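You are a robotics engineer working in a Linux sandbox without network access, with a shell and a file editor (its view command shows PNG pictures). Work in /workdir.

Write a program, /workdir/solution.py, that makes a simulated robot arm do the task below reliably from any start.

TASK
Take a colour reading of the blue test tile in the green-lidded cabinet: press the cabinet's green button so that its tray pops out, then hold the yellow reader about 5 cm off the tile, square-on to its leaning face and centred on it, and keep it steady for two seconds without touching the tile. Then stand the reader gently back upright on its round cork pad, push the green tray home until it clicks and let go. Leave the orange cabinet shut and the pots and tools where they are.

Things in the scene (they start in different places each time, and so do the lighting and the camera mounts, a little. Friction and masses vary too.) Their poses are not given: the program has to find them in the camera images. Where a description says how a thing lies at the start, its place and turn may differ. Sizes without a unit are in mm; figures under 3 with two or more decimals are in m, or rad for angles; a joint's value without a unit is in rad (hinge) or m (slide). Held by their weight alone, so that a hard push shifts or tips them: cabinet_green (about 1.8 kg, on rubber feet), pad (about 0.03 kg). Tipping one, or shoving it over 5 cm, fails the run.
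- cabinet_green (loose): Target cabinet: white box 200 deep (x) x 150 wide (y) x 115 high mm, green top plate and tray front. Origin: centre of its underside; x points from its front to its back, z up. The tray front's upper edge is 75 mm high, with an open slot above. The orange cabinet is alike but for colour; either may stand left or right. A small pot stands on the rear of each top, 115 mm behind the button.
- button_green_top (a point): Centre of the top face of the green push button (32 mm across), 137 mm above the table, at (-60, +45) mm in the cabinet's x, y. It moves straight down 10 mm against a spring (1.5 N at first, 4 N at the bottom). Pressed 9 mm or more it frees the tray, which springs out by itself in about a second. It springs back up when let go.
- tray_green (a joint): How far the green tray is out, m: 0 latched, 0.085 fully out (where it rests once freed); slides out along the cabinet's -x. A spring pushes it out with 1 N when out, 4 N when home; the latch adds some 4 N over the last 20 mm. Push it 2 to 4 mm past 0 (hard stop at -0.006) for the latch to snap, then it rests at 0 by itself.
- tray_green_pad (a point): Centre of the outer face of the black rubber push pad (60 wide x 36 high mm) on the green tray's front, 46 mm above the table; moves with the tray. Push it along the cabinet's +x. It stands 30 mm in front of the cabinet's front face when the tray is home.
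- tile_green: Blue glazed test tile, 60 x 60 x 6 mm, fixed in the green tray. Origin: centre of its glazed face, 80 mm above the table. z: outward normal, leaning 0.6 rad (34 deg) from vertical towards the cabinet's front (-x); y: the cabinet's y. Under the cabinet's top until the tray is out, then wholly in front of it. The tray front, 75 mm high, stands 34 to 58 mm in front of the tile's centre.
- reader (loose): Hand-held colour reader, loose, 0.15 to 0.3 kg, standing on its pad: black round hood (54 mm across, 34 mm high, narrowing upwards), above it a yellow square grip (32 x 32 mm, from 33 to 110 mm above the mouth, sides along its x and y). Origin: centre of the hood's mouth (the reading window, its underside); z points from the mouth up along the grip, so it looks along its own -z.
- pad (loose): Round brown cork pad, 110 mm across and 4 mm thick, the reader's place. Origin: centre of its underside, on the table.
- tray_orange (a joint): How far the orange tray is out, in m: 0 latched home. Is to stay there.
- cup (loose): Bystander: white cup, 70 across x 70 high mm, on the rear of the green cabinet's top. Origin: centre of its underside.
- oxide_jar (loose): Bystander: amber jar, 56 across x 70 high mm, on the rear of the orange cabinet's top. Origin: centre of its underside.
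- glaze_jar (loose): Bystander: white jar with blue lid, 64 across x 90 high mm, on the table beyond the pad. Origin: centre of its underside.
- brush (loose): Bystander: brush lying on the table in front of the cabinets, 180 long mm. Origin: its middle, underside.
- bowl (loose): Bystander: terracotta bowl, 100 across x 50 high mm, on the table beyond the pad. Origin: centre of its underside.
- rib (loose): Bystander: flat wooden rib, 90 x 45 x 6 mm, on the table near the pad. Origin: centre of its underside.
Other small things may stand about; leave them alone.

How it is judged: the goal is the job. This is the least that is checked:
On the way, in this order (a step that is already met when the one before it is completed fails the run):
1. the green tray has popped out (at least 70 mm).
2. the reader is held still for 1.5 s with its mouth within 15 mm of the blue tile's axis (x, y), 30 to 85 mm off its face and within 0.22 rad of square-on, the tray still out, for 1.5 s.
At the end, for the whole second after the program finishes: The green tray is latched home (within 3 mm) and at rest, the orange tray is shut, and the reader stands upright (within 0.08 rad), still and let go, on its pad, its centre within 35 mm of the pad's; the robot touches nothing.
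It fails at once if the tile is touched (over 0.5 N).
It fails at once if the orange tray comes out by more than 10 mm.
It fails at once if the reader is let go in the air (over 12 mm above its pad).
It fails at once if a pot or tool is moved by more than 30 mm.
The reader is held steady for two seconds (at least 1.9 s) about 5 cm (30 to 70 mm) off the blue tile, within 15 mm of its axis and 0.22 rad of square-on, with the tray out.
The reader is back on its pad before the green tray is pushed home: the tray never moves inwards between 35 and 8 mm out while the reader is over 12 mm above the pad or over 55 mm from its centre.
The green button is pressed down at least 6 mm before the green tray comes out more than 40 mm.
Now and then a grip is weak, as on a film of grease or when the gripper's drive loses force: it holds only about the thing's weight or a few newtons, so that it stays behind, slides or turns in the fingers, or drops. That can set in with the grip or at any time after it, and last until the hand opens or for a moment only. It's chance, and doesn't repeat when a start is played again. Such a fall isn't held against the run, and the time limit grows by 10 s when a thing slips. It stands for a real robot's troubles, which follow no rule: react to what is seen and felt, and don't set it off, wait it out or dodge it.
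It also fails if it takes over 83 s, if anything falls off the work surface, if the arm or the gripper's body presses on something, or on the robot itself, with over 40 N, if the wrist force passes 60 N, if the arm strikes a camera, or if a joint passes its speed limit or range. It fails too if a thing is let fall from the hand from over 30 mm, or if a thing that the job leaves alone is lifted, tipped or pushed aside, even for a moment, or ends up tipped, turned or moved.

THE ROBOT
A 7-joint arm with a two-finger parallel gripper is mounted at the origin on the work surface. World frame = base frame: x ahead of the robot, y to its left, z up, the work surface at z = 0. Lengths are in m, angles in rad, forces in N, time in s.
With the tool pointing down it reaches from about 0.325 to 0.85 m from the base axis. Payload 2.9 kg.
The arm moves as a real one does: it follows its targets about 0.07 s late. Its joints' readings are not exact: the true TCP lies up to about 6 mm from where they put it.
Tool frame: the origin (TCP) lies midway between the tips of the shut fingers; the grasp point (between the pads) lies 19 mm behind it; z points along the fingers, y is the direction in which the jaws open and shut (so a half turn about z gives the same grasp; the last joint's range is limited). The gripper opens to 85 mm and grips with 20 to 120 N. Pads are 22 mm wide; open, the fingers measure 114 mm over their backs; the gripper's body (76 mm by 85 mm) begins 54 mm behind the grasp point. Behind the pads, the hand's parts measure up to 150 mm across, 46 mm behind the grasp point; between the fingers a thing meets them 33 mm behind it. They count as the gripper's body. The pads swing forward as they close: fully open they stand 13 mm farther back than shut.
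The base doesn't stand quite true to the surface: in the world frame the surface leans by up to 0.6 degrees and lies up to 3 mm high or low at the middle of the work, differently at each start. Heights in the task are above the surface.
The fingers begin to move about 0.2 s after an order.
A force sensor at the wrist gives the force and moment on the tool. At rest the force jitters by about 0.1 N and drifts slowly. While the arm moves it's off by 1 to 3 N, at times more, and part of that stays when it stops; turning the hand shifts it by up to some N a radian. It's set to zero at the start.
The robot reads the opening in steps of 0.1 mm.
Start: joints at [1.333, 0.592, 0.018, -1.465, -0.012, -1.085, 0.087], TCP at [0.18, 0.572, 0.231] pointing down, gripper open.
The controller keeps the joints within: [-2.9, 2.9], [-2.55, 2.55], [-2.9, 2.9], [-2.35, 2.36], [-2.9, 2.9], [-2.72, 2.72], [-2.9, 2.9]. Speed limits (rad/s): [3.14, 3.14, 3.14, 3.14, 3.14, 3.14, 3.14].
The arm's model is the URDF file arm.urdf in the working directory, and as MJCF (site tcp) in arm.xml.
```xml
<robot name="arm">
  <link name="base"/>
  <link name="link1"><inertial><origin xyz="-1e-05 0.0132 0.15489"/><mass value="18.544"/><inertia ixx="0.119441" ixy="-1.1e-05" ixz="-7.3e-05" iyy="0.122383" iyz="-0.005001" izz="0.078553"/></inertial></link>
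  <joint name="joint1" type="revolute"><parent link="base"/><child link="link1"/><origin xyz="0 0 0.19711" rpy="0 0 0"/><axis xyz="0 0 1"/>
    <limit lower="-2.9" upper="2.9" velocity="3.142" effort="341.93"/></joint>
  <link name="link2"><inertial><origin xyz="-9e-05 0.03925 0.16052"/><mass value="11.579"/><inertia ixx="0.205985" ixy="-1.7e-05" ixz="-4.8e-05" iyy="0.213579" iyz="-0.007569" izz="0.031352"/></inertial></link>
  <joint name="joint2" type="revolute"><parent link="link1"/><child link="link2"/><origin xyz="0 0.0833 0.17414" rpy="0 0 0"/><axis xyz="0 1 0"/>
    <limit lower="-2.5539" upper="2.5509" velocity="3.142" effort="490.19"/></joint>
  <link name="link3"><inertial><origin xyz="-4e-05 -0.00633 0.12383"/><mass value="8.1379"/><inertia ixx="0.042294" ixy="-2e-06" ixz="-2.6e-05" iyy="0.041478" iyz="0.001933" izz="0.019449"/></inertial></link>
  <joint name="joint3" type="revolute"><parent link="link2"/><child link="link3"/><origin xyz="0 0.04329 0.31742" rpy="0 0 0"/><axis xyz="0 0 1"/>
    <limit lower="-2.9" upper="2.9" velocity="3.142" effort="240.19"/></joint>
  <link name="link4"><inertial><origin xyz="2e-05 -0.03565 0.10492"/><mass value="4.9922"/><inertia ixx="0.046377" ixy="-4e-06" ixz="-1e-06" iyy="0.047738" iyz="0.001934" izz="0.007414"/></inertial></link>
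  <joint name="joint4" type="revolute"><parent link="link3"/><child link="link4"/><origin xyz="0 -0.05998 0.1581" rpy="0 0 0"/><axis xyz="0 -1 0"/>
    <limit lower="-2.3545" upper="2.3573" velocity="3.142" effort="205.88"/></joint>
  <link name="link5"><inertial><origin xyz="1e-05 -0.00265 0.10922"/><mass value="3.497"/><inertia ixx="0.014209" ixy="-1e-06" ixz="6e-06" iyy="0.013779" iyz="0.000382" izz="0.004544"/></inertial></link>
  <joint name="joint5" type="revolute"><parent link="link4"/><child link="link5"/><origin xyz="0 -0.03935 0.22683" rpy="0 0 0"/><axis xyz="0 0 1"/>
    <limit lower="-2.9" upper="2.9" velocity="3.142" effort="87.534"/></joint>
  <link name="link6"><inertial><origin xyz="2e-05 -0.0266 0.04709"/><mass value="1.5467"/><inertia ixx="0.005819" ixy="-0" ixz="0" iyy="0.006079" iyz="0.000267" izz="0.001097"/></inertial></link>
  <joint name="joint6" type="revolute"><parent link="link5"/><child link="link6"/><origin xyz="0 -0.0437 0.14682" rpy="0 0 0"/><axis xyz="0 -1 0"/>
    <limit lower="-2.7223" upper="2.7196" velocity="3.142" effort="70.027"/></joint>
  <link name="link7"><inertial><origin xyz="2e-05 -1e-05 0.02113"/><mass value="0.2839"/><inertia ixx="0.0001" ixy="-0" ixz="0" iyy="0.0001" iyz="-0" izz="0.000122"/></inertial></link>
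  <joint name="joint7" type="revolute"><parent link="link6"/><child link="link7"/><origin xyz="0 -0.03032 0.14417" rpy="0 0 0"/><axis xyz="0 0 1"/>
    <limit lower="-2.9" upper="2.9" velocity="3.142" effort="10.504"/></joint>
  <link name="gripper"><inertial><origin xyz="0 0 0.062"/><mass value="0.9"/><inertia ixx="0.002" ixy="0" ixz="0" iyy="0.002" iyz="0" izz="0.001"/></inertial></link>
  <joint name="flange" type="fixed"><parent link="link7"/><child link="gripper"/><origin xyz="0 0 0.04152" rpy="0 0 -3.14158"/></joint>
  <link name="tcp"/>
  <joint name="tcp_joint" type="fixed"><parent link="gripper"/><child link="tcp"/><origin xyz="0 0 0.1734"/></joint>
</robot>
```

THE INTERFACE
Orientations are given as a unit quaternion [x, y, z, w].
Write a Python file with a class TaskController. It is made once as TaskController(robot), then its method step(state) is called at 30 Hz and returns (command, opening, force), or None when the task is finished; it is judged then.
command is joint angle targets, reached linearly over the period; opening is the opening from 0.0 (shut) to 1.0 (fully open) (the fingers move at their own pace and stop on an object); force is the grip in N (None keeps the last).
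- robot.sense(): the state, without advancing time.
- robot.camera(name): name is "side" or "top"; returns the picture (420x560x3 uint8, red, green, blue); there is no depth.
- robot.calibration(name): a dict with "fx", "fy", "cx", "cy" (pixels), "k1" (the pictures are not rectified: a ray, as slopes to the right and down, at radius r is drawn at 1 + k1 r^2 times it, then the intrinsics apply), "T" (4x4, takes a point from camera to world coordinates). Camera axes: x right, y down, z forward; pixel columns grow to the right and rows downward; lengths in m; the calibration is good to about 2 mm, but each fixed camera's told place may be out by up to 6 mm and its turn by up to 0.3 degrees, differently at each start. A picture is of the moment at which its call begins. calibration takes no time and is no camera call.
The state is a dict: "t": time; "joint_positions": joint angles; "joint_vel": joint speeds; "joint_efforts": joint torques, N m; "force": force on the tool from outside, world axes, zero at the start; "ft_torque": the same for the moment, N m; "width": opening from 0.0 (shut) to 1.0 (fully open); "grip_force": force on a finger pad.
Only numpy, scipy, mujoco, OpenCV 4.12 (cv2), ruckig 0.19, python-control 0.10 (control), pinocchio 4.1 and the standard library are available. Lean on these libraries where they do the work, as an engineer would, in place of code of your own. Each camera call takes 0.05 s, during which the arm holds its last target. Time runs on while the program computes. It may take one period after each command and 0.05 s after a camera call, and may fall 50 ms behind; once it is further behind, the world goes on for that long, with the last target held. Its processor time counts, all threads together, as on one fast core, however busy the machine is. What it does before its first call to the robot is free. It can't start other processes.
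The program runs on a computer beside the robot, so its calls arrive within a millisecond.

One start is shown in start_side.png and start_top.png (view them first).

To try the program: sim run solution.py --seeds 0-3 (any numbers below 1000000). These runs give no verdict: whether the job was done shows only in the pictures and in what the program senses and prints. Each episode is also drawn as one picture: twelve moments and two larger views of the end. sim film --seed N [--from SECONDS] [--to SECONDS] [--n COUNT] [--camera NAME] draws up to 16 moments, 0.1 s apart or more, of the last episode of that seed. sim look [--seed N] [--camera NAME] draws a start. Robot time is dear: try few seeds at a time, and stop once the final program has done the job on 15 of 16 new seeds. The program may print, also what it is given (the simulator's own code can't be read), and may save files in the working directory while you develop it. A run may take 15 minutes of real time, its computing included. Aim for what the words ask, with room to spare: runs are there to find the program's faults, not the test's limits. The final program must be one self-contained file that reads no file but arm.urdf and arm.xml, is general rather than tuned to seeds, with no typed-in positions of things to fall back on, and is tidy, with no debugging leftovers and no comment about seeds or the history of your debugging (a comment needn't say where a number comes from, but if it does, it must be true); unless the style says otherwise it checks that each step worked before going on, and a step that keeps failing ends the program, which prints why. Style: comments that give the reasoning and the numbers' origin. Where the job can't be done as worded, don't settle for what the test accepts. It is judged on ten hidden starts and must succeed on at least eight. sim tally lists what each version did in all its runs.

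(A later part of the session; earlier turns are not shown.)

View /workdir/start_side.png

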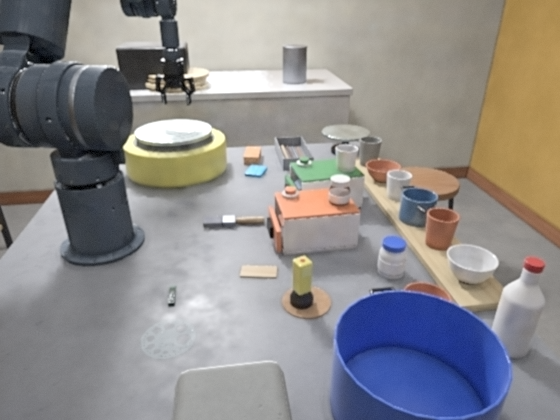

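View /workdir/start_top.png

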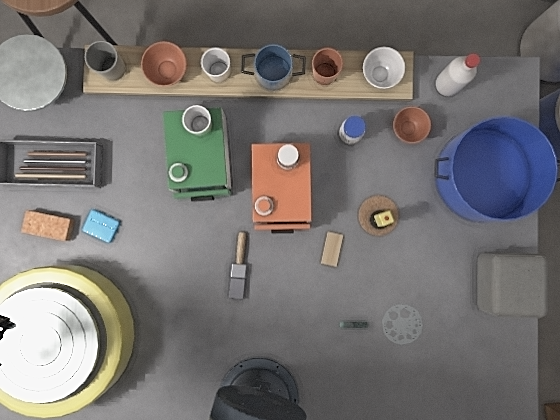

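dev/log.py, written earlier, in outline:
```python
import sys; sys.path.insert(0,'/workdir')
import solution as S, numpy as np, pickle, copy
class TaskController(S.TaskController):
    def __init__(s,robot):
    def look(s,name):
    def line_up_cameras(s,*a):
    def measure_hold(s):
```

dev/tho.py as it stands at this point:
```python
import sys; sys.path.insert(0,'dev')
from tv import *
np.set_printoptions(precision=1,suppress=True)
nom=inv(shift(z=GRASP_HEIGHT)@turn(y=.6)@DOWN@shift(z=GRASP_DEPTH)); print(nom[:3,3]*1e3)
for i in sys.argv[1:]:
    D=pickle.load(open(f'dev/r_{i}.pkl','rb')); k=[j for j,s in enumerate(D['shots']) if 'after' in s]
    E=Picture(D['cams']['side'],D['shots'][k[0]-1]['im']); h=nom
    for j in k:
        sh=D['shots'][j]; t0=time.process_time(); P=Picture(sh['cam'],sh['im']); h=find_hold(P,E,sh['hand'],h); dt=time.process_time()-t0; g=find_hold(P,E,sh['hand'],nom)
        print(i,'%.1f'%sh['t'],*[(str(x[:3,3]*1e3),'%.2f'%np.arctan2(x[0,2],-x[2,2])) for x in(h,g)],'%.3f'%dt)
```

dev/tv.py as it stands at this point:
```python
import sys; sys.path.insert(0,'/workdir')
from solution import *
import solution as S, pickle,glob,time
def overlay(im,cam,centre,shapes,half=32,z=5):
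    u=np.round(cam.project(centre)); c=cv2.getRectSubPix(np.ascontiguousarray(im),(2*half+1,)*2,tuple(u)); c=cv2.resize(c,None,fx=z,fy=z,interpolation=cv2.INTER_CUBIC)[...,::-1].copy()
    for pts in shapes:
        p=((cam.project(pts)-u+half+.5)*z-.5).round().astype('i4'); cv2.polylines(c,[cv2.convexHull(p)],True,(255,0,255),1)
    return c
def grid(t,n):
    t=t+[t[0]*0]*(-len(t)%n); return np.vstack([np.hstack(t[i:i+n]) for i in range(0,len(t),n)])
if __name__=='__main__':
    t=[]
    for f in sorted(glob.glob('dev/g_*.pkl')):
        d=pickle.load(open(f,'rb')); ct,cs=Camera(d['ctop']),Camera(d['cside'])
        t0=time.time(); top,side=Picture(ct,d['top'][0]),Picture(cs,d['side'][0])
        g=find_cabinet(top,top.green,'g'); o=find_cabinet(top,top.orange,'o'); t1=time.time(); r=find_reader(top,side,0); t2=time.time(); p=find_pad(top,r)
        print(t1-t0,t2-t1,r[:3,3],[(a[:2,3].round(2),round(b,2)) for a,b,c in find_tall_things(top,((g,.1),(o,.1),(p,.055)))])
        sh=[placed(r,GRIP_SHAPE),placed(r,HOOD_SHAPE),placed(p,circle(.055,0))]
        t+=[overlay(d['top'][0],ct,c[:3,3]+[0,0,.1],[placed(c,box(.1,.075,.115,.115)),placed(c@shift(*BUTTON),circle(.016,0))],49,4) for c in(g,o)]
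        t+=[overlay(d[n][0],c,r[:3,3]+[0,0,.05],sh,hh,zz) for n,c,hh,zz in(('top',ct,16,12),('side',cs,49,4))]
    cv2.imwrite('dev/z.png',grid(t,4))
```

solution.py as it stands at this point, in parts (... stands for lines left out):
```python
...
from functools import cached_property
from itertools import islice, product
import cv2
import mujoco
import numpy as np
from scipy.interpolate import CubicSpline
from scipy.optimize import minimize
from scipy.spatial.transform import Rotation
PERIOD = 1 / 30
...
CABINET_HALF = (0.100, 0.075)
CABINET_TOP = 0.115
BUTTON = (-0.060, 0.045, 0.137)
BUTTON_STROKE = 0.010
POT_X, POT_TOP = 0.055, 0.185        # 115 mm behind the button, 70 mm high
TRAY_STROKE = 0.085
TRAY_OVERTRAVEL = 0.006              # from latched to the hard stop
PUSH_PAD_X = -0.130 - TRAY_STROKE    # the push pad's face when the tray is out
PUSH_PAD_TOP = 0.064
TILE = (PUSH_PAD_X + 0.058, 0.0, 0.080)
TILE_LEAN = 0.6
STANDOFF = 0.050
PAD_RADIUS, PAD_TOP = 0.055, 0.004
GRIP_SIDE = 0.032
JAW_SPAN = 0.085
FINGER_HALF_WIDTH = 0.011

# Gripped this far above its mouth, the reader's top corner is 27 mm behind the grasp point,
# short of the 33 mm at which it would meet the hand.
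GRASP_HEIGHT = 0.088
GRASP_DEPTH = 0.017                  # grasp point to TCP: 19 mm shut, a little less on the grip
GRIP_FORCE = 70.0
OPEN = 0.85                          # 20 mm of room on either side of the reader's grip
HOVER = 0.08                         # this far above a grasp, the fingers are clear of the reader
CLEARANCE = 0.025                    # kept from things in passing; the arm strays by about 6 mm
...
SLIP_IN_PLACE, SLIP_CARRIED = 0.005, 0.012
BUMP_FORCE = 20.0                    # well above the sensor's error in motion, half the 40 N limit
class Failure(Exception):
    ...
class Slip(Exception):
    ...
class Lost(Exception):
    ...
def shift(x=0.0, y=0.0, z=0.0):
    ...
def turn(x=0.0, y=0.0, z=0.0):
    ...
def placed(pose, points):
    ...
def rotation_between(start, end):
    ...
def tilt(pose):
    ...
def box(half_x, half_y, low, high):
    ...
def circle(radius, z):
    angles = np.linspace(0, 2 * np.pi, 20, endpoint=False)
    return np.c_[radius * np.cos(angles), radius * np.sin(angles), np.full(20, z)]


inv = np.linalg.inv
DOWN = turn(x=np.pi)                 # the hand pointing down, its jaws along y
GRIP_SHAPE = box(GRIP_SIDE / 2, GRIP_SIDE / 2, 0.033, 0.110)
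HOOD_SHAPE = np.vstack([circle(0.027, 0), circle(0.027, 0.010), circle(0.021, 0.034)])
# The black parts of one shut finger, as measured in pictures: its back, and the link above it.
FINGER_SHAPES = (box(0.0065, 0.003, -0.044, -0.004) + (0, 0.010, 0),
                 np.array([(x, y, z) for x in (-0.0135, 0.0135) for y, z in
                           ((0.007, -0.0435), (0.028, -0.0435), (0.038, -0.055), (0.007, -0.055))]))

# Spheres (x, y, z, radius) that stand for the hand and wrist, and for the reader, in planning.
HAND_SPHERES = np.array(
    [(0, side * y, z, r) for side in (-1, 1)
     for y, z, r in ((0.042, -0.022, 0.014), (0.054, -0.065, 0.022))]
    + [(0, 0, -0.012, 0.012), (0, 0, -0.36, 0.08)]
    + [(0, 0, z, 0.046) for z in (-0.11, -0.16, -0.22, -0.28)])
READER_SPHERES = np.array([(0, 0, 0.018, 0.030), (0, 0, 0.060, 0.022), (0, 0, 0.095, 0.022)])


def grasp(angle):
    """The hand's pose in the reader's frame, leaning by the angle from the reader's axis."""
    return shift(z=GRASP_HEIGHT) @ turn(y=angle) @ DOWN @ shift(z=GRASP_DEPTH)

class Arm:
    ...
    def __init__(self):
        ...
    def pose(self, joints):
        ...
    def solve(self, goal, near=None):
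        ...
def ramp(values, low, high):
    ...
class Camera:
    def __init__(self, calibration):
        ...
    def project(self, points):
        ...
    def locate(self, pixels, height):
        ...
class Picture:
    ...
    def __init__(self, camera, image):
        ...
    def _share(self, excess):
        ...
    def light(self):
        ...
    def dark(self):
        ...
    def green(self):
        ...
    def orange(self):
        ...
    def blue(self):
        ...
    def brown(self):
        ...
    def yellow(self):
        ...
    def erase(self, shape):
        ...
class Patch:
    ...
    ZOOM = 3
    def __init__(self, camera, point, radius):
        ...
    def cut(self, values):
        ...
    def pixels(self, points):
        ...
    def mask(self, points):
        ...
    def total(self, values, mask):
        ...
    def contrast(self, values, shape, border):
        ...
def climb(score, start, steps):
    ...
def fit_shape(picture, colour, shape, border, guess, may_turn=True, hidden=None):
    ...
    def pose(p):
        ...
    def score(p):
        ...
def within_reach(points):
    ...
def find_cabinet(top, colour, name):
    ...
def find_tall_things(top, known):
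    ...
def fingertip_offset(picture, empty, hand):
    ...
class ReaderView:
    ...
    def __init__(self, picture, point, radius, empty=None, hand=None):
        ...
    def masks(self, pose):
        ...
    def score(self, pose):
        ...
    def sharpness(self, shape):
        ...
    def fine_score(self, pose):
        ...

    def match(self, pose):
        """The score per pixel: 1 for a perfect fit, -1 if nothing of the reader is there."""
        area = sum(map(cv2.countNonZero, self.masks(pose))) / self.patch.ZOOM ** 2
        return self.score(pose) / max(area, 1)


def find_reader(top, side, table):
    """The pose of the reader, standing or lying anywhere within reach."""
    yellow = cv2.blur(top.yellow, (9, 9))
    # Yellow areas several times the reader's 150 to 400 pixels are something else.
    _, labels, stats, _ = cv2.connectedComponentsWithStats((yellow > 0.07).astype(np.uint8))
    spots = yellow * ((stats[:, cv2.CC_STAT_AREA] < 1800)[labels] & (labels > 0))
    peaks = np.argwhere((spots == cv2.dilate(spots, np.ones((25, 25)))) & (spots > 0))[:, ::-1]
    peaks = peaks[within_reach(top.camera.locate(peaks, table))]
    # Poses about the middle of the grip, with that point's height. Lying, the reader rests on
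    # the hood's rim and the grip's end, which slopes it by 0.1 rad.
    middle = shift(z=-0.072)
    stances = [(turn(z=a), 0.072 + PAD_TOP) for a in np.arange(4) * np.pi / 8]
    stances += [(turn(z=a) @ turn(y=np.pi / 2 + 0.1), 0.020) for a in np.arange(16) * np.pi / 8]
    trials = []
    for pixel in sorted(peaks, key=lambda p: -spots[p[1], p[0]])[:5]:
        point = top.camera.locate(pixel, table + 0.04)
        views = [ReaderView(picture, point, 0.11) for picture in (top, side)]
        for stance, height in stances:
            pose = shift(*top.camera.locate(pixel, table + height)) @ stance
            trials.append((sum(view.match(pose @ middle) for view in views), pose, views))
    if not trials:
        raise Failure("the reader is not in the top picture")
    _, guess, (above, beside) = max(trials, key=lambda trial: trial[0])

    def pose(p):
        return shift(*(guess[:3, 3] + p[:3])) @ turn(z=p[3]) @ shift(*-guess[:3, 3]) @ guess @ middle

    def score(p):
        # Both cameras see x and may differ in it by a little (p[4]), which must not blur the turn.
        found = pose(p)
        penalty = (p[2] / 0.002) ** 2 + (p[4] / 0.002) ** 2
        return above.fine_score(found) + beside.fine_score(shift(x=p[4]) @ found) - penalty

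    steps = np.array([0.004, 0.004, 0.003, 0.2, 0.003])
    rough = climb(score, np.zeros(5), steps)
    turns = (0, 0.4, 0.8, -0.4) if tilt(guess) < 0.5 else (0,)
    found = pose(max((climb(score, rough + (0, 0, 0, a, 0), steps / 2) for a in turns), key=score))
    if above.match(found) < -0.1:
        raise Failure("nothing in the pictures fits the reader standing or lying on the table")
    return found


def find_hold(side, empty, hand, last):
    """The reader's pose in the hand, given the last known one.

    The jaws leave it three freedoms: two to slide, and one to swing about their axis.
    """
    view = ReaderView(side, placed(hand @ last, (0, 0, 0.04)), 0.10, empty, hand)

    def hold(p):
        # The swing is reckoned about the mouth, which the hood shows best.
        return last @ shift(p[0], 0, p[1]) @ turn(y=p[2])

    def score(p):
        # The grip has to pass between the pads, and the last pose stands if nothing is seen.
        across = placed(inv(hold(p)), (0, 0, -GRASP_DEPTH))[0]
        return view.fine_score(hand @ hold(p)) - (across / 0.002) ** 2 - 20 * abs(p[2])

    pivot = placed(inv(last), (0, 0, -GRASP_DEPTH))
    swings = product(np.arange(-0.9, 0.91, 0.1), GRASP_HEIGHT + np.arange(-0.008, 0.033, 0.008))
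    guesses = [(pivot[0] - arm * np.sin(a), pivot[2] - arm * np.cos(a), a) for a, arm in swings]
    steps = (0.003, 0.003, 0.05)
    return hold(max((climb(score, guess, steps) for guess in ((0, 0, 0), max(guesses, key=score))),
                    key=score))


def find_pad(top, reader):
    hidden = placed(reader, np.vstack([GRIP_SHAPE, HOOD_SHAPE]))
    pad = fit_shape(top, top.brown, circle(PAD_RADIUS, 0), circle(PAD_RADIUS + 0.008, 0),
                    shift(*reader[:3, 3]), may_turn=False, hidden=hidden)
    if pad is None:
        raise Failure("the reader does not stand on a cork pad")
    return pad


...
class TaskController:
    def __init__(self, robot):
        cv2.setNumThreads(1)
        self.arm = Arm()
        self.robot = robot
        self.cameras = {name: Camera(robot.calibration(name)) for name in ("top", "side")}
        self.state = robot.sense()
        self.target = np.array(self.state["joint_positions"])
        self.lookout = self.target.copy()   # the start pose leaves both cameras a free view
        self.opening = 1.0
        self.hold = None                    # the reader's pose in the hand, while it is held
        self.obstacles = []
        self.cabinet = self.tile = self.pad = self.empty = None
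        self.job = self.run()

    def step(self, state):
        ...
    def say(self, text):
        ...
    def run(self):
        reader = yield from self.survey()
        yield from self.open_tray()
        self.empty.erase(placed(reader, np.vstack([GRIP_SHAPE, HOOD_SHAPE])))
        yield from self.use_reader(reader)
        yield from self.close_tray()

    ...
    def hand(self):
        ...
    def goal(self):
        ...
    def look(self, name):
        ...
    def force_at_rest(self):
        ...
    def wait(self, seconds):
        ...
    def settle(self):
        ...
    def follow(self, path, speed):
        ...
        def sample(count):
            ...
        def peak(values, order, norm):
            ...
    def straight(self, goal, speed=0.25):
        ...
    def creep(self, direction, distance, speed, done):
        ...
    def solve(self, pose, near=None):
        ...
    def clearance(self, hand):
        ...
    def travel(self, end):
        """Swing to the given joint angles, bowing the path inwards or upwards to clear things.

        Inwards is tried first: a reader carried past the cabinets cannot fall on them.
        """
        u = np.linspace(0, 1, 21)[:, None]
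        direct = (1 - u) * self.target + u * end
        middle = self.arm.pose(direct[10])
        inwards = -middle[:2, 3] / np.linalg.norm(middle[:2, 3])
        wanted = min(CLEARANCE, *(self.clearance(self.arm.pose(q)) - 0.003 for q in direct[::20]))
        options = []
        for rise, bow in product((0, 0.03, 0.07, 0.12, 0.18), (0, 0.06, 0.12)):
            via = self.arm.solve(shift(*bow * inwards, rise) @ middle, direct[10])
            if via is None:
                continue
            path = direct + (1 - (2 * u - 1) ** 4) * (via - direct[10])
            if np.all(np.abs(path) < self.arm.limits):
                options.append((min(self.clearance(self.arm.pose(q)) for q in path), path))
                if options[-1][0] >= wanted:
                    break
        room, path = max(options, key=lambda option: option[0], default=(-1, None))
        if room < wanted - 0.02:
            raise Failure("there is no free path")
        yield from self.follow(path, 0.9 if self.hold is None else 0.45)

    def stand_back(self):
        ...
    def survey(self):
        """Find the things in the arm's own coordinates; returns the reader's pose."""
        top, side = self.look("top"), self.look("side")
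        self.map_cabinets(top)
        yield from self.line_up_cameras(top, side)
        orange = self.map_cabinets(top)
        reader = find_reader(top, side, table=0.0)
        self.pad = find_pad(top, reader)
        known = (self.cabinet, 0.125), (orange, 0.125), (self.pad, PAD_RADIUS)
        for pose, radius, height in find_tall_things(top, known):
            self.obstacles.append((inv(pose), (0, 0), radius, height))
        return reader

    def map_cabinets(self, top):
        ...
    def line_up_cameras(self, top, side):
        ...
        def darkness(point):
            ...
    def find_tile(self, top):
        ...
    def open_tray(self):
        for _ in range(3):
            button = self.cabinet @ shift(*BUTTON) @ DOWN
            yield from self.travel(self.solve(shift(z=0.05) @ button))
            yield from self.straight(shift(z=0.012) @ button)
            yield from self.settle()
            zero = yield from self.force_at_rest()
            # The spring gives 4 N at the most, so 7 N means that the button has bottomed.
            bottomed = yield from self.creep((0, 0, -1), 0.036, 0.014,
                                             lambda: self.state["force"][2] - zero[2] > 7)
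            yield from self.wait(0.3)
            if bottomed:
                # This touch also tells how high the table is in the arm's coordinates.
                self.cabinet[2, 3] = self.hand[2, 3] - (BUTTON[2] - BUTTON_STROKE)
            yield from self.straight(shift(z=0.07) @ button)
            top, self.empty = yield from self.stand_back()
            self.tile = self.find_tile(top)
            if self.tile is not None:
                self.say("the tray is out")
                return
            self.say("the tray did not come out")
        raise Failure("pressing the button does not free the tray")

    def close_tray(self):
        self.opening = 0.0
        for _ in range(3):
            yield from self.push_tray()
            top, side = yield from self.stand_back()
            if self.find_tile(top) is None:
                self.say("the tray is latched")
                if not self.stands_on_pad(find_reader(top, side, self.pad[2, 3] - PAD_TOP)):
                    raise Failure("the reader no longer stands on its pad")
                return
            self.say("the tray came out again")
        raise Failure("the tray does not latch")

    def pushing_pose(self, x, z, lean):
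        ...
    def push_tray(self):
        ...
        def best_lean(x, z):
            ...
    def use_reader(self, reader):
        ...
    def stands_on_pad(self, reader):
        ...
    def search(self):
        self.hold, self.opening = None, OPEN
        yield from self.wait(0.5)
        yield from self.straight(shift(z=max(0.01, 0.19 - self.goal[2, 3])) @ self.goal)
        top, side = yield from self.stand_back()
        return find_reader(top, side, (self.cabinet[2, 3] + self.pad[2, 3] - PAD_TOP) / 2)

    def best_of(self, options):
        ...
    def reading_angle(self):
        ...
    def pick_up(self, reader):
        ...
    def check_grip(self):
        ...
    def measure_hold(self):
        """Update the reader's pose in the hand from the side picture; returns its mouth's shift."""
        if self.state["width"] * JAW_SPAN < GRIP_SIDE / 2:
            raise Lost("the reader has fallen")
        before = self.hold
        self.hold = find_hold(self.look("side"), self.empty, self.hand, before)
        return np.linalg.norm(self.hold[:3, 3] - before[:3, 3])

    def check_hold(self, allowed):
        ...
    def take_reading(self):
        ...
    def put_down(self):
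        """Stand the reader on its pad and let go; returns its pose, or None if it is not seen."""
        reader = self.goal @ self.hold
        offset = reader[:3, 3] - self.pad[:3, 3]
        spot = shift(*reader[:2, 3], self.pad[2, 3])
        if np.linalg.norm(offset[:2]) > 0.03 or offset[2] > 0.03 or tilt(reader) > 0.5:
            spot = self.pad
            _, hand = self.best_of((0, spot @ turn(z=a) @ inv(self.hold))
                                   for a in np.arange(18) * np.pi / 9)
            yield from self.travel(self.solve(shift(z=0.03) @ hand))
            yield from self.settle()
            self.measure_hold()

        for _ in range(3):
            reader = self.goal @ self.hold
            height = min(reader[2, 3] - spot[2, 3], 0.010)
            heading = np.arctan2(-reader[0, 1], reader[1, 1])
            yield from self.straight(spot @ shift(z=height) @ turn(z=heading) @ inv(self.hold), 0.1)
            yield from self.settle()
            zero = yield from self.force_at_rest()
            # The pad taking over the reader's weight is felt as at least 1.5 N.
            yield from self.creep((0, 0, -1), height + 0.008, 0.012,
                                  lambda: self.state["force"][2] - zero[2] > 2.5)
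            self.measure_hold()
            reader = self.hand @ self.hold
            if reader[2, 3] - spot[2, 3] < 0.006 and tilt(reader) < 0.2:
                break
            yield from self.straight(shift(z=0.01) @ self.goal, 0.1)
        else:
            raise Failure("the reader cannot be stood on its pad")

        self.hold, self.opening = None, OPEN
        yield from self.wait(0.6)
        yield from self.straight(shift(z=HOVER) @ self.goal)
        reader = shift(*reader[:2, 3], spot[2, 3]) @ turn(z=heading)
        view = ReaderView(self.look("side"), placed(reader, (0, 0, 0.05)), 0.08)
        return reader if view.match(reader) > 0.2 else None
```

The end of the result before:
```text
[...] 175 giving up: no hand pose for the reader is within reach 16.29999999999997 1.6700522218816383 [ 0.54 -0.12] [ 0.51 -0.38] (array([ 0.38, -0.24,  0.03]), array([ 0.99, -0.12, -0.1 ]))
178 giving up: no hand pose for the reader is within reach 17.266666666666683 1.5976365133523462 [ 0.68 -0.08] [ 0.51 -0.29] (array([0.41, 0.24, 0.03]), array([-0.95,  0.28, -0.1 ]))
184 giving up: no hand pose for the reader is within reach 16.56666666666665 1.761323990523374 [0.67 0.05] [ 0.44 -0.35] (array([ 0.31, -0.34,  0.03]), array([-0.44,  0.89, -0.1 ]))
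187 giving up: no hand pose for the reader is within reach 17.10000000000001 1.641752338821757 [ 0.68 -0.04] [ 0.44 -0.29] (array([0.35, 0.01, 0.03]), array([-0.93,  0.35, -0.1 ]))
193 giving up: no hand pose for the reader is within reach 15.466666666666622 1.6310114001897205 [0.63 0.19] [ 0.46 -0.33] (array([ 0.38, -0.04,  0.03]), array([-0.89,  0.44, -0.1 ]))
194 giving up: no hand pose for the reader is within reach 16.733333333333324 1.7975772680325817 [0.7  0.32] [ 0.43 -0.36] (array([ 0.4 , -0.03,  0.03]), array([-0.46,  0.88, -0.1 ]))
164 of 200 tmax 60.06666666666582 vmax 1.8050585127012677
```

```bash
cd /workdir; cat > dev/fault.py <<'E'
import sys; sys.path.insert(0,'/workdir'); sys.path.insert(0,'/workdir/dev')
import log, json, numpy as np, solution as S
class TaskController(log.TaskController):
    def __init__(s,robot):
        super().__init__(robot); s.fault=json.load(open('/workdir/dev/fault.json'))[str(s.id)]; s.t0=None; print('fault',s.fault)
    def search(s):
        r=yield from super().search(); s.say('found %s axis %s'%((r[:3,3]*1e3),r[:3,2]*10)); return r
    def step(s,st):
        r=super().step(st)
        if r is None: return r
        if s.t0 is None and s.hold is not None: s.t0=st['t']
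        delay,w,dur=s.fault
        if s.t0 and 0<=st['t']-s.t0-delay<dur: return r[0],w,r[2]
        return r
E
echo '{"40645":[2.8,0.6,0.4],"40752":[0.2,0.42,0.8],"40789":[10.8,0.6,0.4],"44539":[3.3,0.41,0.1]}' > dev/fault.json; sim run dev/fault.py --seeds 2,4,5,6
```

```text
seed 2: ran (54.13 s, 2.03 s of it while the program computed)
  peaks (forces smoothed over 0.04 s; joint_speed as a share of its limit): {'wrist_N': 16.62, 'joint_speed': 0.56}
  printed:
    id 40645
    fault [2.8, 0.6, 0.4]
    offsets {'top': array([-2.3, -3.7]), 'side': array([ 0.3, -2. ])}
      8.9 s  the tray is out
     12.9 s  hold [57.2  0.  53.4] ang -0.63 moved 7.8 | pad [ 2.8  2.3 -2.7] 0.03 F [ 1.2 -0.8  2.9] g 68
     13.5 s  hold [58.   0.  53.7] ang -0.64 moved 0.9 | pad [4.5 2.1 8.4] 0.04 F [ 0.1 -0.3 -2.1] g 69
     17.5 s  the reader has fallen
     19.4 s  found [301.7 267.5   0.1] axis [ 0.  0. 10.]
     22.9 s  the reader is not in the fingers
     25.5 s  found [301.8 267.1   2.5] axis [ 0.  0. 10.]
     29.6 s  the reader is not in the fingers
     32.2 s  found [301.9 267.1   1.3] axis [ 0.  0. 10.]
     36.3 s  the reader is not in the fingers
     38.9 s  found [301.9 267.2   2.2] axis [ 0.  0. 10.]
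     43.0 s  the reader is not in the fingers
     45.6 s  found [302.1 266.9   1.4] axis [ 0.  0. 10.]
     49.8 s  the reader is not in the fingers
     52.4 s  found [302.  266.5   3.4] axis [ 0.  0. 10.]
     52.4 s  giving up: the reader keeps slipping
seed 4: ran (47.73 s, 0.72 s of it while the program computed)
  peaks (forces smoothed over 0.04 s; joint_speed as a share of its limit): {'wrist_N': 21.97, 'joint_speed': 0.57}
  printed:
    id 40752
    fault [0.2, 0.42, 0.8]
    offsets {'top': array([-1.3,  0.3]), 'side': array([-0.7, -1. ])}
      8.6 s  the tray is out
     12.5 s  hold [52.1  0.  56.7] ang -0.62 moved 2.7 | pad [ 6.8 10.7 -2.4] 0.02 F [2.2 0.  4.3] g 69
     13.8 s  hold [61.6  0.  63.8] ang -0.64 moved 11.9 | pad [ 9.1  8.8 -1.8] 0.04 F [ 0.5  0.3 -2.6] g 69
     13.8 s  the reader has slipped by 12 mm: putting it down to grip it anew
     15.4 s  hold [60.6  0.  63.8] ang -0.62 moved 1.0 | pad [ 8.7  8.3 -1.3] 0.02 F [ 1.6 -0.1  3.5] g 70
     18.8 s  hold [50.4 -0.  57.5] ang -0.61 moved 2.0 | pad [ 8.1  8.4 -2.2] 0.01 F [0.9 0.3 2.3] g 69
     19.7 s  hold [51.1 -0.  58. ] ang -0.61 moved 0.9 | pad [8.3 8.3 8.4] 0.01 F [ 0.5  0.5 -2.1] g 69
     23.8 s  hold [48.3 -0.  56.8] ang -0.58 moved 3.1 | tile [-1.2 -0.6 82.7] 0.03 F [ 0.2  0.4 -2.2] g 69
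     24.6 s  hold [46.4 -0.  58.1] ang -0.57 moved 2.3 | tile [-2.6  0.7 49.7] 0.01 F [ 0.4  0.6 -2.6] g 69
     24.8 s  hold [47.6 -0.  58.3] ang -0.58 moved 1.2 | tile [-1.7  0.  48.6] 0.01 F [ 0.3  0.6 -2.5] g 69
     27.2 s  the reading is taken
     30.9 s  hold [50.9 -0.  57.2] ang -0.63 moved 4.3 | pad [ 4.5  0.9 29.1] 0.07 F [-0.   0.5 -3. ] g 69
     33.3 s  hold [51.7 -0.  57. ] ang -0.63 moved 0.9 | pad [ 1.1 -0.2 -1.8] 0.00 F [0.7 0.7 0.6] g 70
     34.5 s  the reader stands on its pad
     46.0 s  the tray is latched
     46.0 s  done
seed 5: ran (39.87 s, 0.67 s of it while the program computed)
  peaks (forces smoothed over 0.04 s; joint_speed as a share of its limit): {'wrist_N': 19.01, 'joint_speed': 0.57}
  printed:
    id 40789
    fault [10.8, 0.6, 0.4]
    offsets {'top': array([-1.7, -1. ]), 'side': array([-0.7, -2.7])}
      8.2 s  the tray is out
     12.3 s  hold [52.   0.  55.7] ang -0.59 moved 2.4 | pad [ 2.5 -6.5 -1.5] 0.01 F [ 1.6 -0.5  4.8] g 69
     13.4 s  hold [51.9  0.  57. ] ang -0.59 moved 1.4 | pad [ 1.4 -5.7  8.8] 0.01 F [ 0.8 -0.6 -2. ] g 69
     16.5 s  hold [53.4  0.  55. ] ang -0.63 moved 2.5 | tile [ 2.4 -0.  81.3] 0.04 F [ 0.8 -0.3 -1.7] g 69
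     18.1 s  hold [52.6  0.  55.6] ang -0.59 moved 1.0 | tile [-1.2  0.1 49.6] 0.03 F [ 0.7 -0.1 -1.9] g 69
     20.6 s  the reading is taken
     24.6 s  hold [67.   0.  78.4] ang -0.58 moved 26.4 | pad [-0.1  1.5  2.8] 0.01 F [0.4 1.7 6.1] g 67
     25.6 s  hold [67.6  0.  78.7] ang -0.59 moved 0.7 | pad [-0.9 -0.9  2.2] 0.01 F [0.5 0.7 2.9] g 68
     26.9 s  the reader stands on its pad
     38.2 s  the tray is latched
     38.2 s  done
seed 6: ran (53.73 s, 0.69 s of it while the program computed)
  peaks (forces smoothed over 0.04 s; joint_speed as a share of its limit): {'wrist_N': 21.03, 'joint_speed': 0.54}
  printed:
    id 44539
    fault [3.3, 0.41, 0.1]
    offsets {'top': array([-0.3,  0.7]), 'side': array([ 1. , -1.7])}
      9.1 s  the tray is out
     13.3 s  hold [50.5 -0.  57.5] ang -0.64 moved 2.0 | pad [  2.8 -10.   -2.4] 0.04 F [1.6 0.5 2.2] g 70
     14.7 s  hold [50.7 -0.  59.3] ang -0.63 moved 1.8 | pad [  0.3 -10.3   8.6] 0.02 F [-0.2 -0.3 -1.9] g 69
     18.0 s  hold [48.2 -0.  87.6] ang -0.52 moved 28.4 | tile [-18.7  -0.9  58.9] 0.11 F [ 0.  -0.4 -1.9] g 69
     18.0 s  the reader has slipped by 28 mm: putting it down to grip it anew
     21.4 s  hold [47.3 -0.  83.1] ang -0.55 moved 4.7 | pad [ 1.1  0.8 33.1] 0.03 F [-0.1 -0.1 -2.1] g 69
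     23.6 s  hold [49.7 -0.  80.9] ang -0.59 moved 3.3 | pad [ 4.5 -0.9  2.8] 0.04 F [1.4 1.  7.6] g 71
     27.1 s  hold [49.7 -0.  55.9] ang -0.65 moved 0.3 | pad [ 4.7 -0.8 -0.7] 0.05 F [ 0.2 -0.8  0. ] g 69
     27.7 s  hold [50.4 -0.  56.8] ang -0.65 moved 1.1 | pad [ 5.1 -1.2  9.9] 0.05 F [ 0.  -0.3 -1.8] g 70
     31.1 s  hold [47.6 -0.  62.2] ang -0.60 moved 6.1 | tile [-5.  -0.6 77.6] 0.05 F [ 0.4  0.  -1.6] g 70
     31.8 s  hold [48.9 -0.  60.9] ang -0.60 moved 1.8 | tile [ 1.   0.4 50. ] 0.00 F [-0.2 -0.2 -2. ] g 70
     34.4 s  the reading is taken
     38.0 s  hold [47.  -0.  57.7] ang -0.61 moved 3.2 | pad [ 0.9  0.2 33.6] 0.02 F [-0.1 -0.1 -1.9] g 70
     40.3 s  hold [50.5 -0.  55.9] ang -0.65 moved 3.9 | pad [ 4.8 -0.3 -1.3] 0.04 F [0.3 0.9 4.2] g 70
     41.6 s  the reader stands on its pad
     52.0 s  the tray is latched
     52.0 s  done
seed 2 drawn, picture: /workdir/pics/film_20_2.png
seed 4 drawn, picture: /workdir/pics/film_20_4.png
seed 5 drawn, picture: /workdir/pics/film_20_5.png
seed 6 drawn, picture: /workdir/pics/film_20_6.png
4 run
```

```bash
cd /workdir; sim film --seed 2 --from 15.3 --to 17.5 --n 12
```

View /workdir/pics/film_20_2.png

```text
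picture: /workdir/pics/part_0_2.png
```

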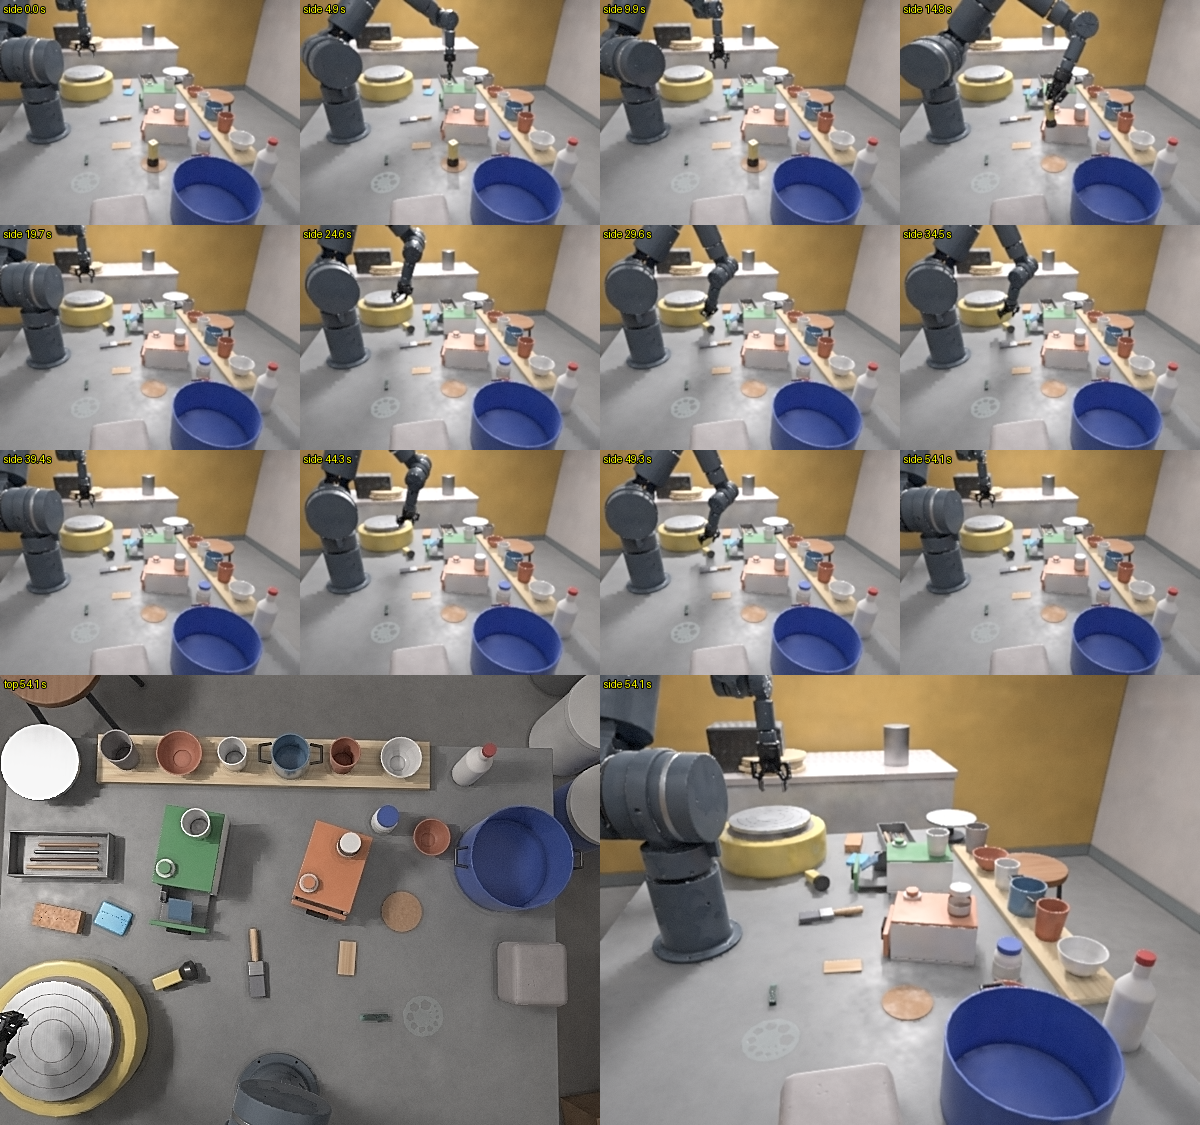

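```bash
cd /workdir; python3 - <<'E'
s=open('/workdir/solution.py').read()
def rep(a,b):
    global s
    assert s.count(a)==1,a
    s=s.replace(a,b)
a=s.index('def find_reader'); b=s.index('def find_hold')
s=s[:a]+'''def yellow_spots(top):
    """The centres of the few small patches that are yellowest in the top picture."""
    yellow = cv2.blur(top.yellow, (9, 9))
    # Yellow areas several times the reader's 150 to 400 pixels are something else.
    _, labels, stats, _ = cv2.connectedComponentsWithStats((yellow > 0.07).astype(np.uint8))
    yellow *= (stats[:, cv2.CC_STAT_AREA] < 1800)[labels] & (labels > 0)
    spots = []
    while yellow.max() > 0 and len(spots) < 3:
        row, column = np.unravel_index(yellow.argmax(), yellow.shape)
        corner = np.maximum((column - 28, row - 28), 0)
        near = yellow[corner[1]:row + 29, corner[0]:column + 29]
        centre = corner + np.argwhere(near > 0.6 * near.max()).mean(axis=0)[::-1]
        near[:] = 0
        if within_reach(top.camera.locate(centre, 0)):
            spots.append(centre)
    return spots


def refine_reader(views, guess, turns=(0,)):
    """Move a reader, and turn it about the vertical, to fit both views; returns score and pose."""
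    middle = placed(guess, (0, 0, GRIP_MIDDLE))

    def pose(p):
        return shift(*(middle + p[:3])) @ turn(z=p[3]) @ shift(*-middle) @ guess

    def score(p):
        # Both cameras see x and may differ in it by a little (p[4]), which must not blur the turn.
        found = pose(p)
        penalty = (p[2] / 0.002) ** 2 + (p[4] / 0.002) ** 2
        return views[0].fine_score(found) + views[1].fine_score(shift(x=p[4]) @ found) - penalty

    steps = (0.003, 0.003, 0.002, 0.15, 0.002)
    best = max((climb(score, (0, 0, 0, a, 0), steps) for a in turns), key=score)
    return score(best), pose(best)


def find_reader(pictures, table, empties=(None, None)):
    """The pose of the reader, standing or lying, in a (top, side) pair of pictures."""
    # Lying, the reader rests on the hood's rim and the grip's end, which slopes it by 0.1 rad.
    standing = [shift(z=PAD_TOP) @ turn(z=a) for a in np.arange(4) * np.pi / 8]
    lying = [shift(z=0.027) @ turn(z=a) @ turn(y=np.pi / 2 + 0.1) for a in np.arange(24) * np.pi / 12]
    camera, trials = pictures[0].camera, []
    for pixel in yellow_spots(pictures[0]):
        point = camera.locate(pixel, table + 0.04)
        views = [ReaderView(picture, point, 0.11, empty) for picture, empty in zip(pictures, empties)]
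        for stances in standing, lying:
            middles = [placed(stance, (0, 0, GRIP_MIDDLE)) for stance in stances]
            guesses = [shift(*(camera.locate(pixel, table + middle[2]) - middle)) @ stance
                       for stance, middle in zip(stances, middles)]
            guess = max(guesses, key=views[0].score)
            if views[0].match(guess) > -0.3:
                trials.append((*refine_reader(views, guess), views))
    if not trials:
        raise Failure("the reader is not in the top picture")
    _, found, views = max(trials, key=lambda trial: trial[0])
    if tilt(found) < 0.5:
        _, found = refine_reader(views, found, turns=(0, 0.4, 0.8, -0.4))
    if views[0].match(found) < 0:
        raise Failure("nothing in the pictures fits the reader standing or lying on the table")
    return found


'''+s[b:]
rep("GRIP_SIDE = 0.032\n","GRIP_SIDE, GRIP_MIDDLE = 0.032, 0.072\n")
rep("find_reader(top, side, table=0.0)","find_reader((top, side), table=0.0)")
rep('''            top, side = yield from self.stand_back()
            if self.find_tile(top) is None:
                self.say("the tray is latched")
                if not self.stands_on_pad(find_reader(top, side, self.pad[2, 3] - PAD_TOP)):''','''            top, side = yield from self.stand_back()
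            if self.find_tile(top) is None:
                self.say("the tray is latched")
                if not self.stands_on_pad(find_reader((top, side), self.pad[2, 3] - PAD_TOP)):''')
rep('''        top, side = yield from self.stand_back()
        return find_reader(top, side, (self.cabinet[2, 3] + self.pad[2, 3] - PAD_TOP) / 2)''','''        pictures = yield from self.stand_back()
        table = (self.cabinet[2, 3] + self.pad[2, 3] - PAD_TOP) / 2
        return find_reader(pictures, table, self.empty)''')
rep('''            top, self.empty = yield from self.stand_back()
            self.tile = self.find_tile(top)''','''            self.empty = yield from self.stand_back()
            self.tile = self.find_tile(self.empty[0])''')
rep('''        self.empty.erase(placed(reader, np.vstack([GRIP_SHAPE, HOOD_SHAPE])))
''','''        for picture in self.empty:
            picture.erase(placed(reader, READER_SHAPE))
''')
rep("placed(reader, np.vstack([GRIP_SHAPE, HOOD_SHAPE]))","placed(reader, READER_SHAPE)")
rep('''# The black parts of one''','''READER_SHAPE = np.vstack([GRIP_SHAPE, HOOD_SHAPE])
# The black parts of one''')
rep('self.look("side"), self.empty, self.hand','self.look("side"), self.empty[1], self.hand')
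rep("        self.cabinet = self.tile = self.pad = self.empty = None\n","        self.cabinet = self.tile = self.pad = None\n        self.empty = None                   # (top, side) pictures without arm and reader\n")
rep("READER_SPHERES = np.array([(0, 0, 0.018, 0.030), (0, 0, 0.060, 0.022), (0, 0, 0.095, 0.022)])","READER_SPHERES = np.array([(0, 0, z, r) for z, r in\n                           ((0, 0.030), (0.025, 0.028), (0.060, 0.022), (0.095, 0.022))])")
rep("and for the reader, in planning.","and for the reader, in planning.\n# The reader's reach 30 mm past its mouth, as far as it can slide before it falls.")
rep("shift(z=0.03) @ hand))","shift(z=0.04) @ hand))")
rep("else 0.45)","else 0.38)")
open('/workdir/solution.py','w').write(s)
E
sed -i 's/find_reader(top,side,0)/find_reader((top,side),0)/' dev/tv.py
cat > dev/tr.py <<'E'
import sys; sys.path.insert(0,'dev')
from tv import *
t=[]
for f in sorted(glob.glob('dev/r_*.pkl')) if len(sys.argv)<2 else [f'dev/r_{i}.pkl' for i in sys.argv[1:]]:
    D=pickle.load(open(f,'rb')); sh=D['shots']; C=D['cams']
    pairs=[(a,b) for a,b in zip(sh,sh[1:]) if a['name']=='top' and a['hand'][2,2]<-.9]
    P=lambda p:[Picture(C[x['name']],x['im']) for x in p]
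    t0=time.time(); r0=find_reader(P(pairs[0]),0); dt=time.time()-t0; E=P(pairs[1]); [e.erase(placed(r0,READER_SHAPE)) for e in E]
    for k,p in enumerate([pairs[0],pairs[2]]):
        try: r=find_reader(P(p),0,E) if k else r0
        except Failure as e: print(f,e); r=r0
        print(f,r[:3,3].round(4),r[:3,2].round(2),round(dt,2),[round(ReaderView(q,r[:3,3],.15).match(r),2) for q in P(p)])
        t+=[overlay(x['im'],C[x['name']],placed(r,(0,0,.05)),[placed(r,GRIP_SHAPE),placed(r,HOOD_SHAPE)],29,4) for x in p]
cv2.imwrite('dev/z.png',grid(t,8))
E
python3 dev/tr.py
```

View /workdir/dev/z.png

```text
dev/r_38754.pkl [ 0.5317 -0.2278  0.0038] [0. 0. 1.] 0.31 [0.5, 0.4]
dev/r_38754.pkl [ 0.5391 -0.2227  0.0045] [0. 0. 1.] 0.31 [0.54, 0.38]
dev/r_40645.pkl [ 0.4808 -0.3329  0.0037] [0. 0. 1.] 0.4 [0.54, 0.36]
dev/r_40645.pkl [0.3216 0.2172 0.025 ] [-0.36  0.93 -0.1 ] 0.4 [0.44, 0.34]
dev/r_40725.pkl [ 0.4795 -0.2932  0.0019] [0. 0. 1.] 0.33 [0.5, 0.53]
dev/r_40725.pkl [ 0.4906 -0.3091  0.0015] [0. 0. 1.] 0.33 [0.52, 0.52]
dev/r_40752.pkl [ 0.5246 -0.2935  0.0058] [0. 0. 1.] 0.34 [0.46, 0.29]
dev/r_40752.pkl [ 0.5149 -0.3073  0.006 ] [0. 0. 1.] 0.34 [0.4, 0.31]
dev/r_40789.pkl [ 0.5027 -0.3063 -0.0009] [0. 0. 1.] 0.4 [0.46, 0.45]
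dev/r_40789.pkl [ 4.964e-01 -2.994e-01 -3.000e-04] [0. 0. 1.] 0.4 [0.45, 0.42]
dev/r_41003.pkl [ 0.5007 -0.3031  0.0042] [0. 0. 1.] 0.46 [0.48, 0.52]
dev/r_41003.pkl [ 0.4928 -0.3023  0.0049] [0. 0. 1.] 0.46 [0.51, 0.56]
dev/r_41542.pkl [ 0.3941 -0.2781  0.0054] [0. 0. 1.] 0.42 [0.46, 0.48]
dev/r_41542.pkl [ 0.4002 -0.2739  0.0054] [0. 0. 1.] 0.42 [0.44, 0.49]
dev/r_44539.pkl [ 0.3934 -0.3514  0.0122] [0. 0. 1.] 0.31 [0.14, 0.52]
dev/r_44539.pkl [ 0.394  -0.3415  0.0115] [0. 0. 1.] 0.31 [0.16, 0.53]
```

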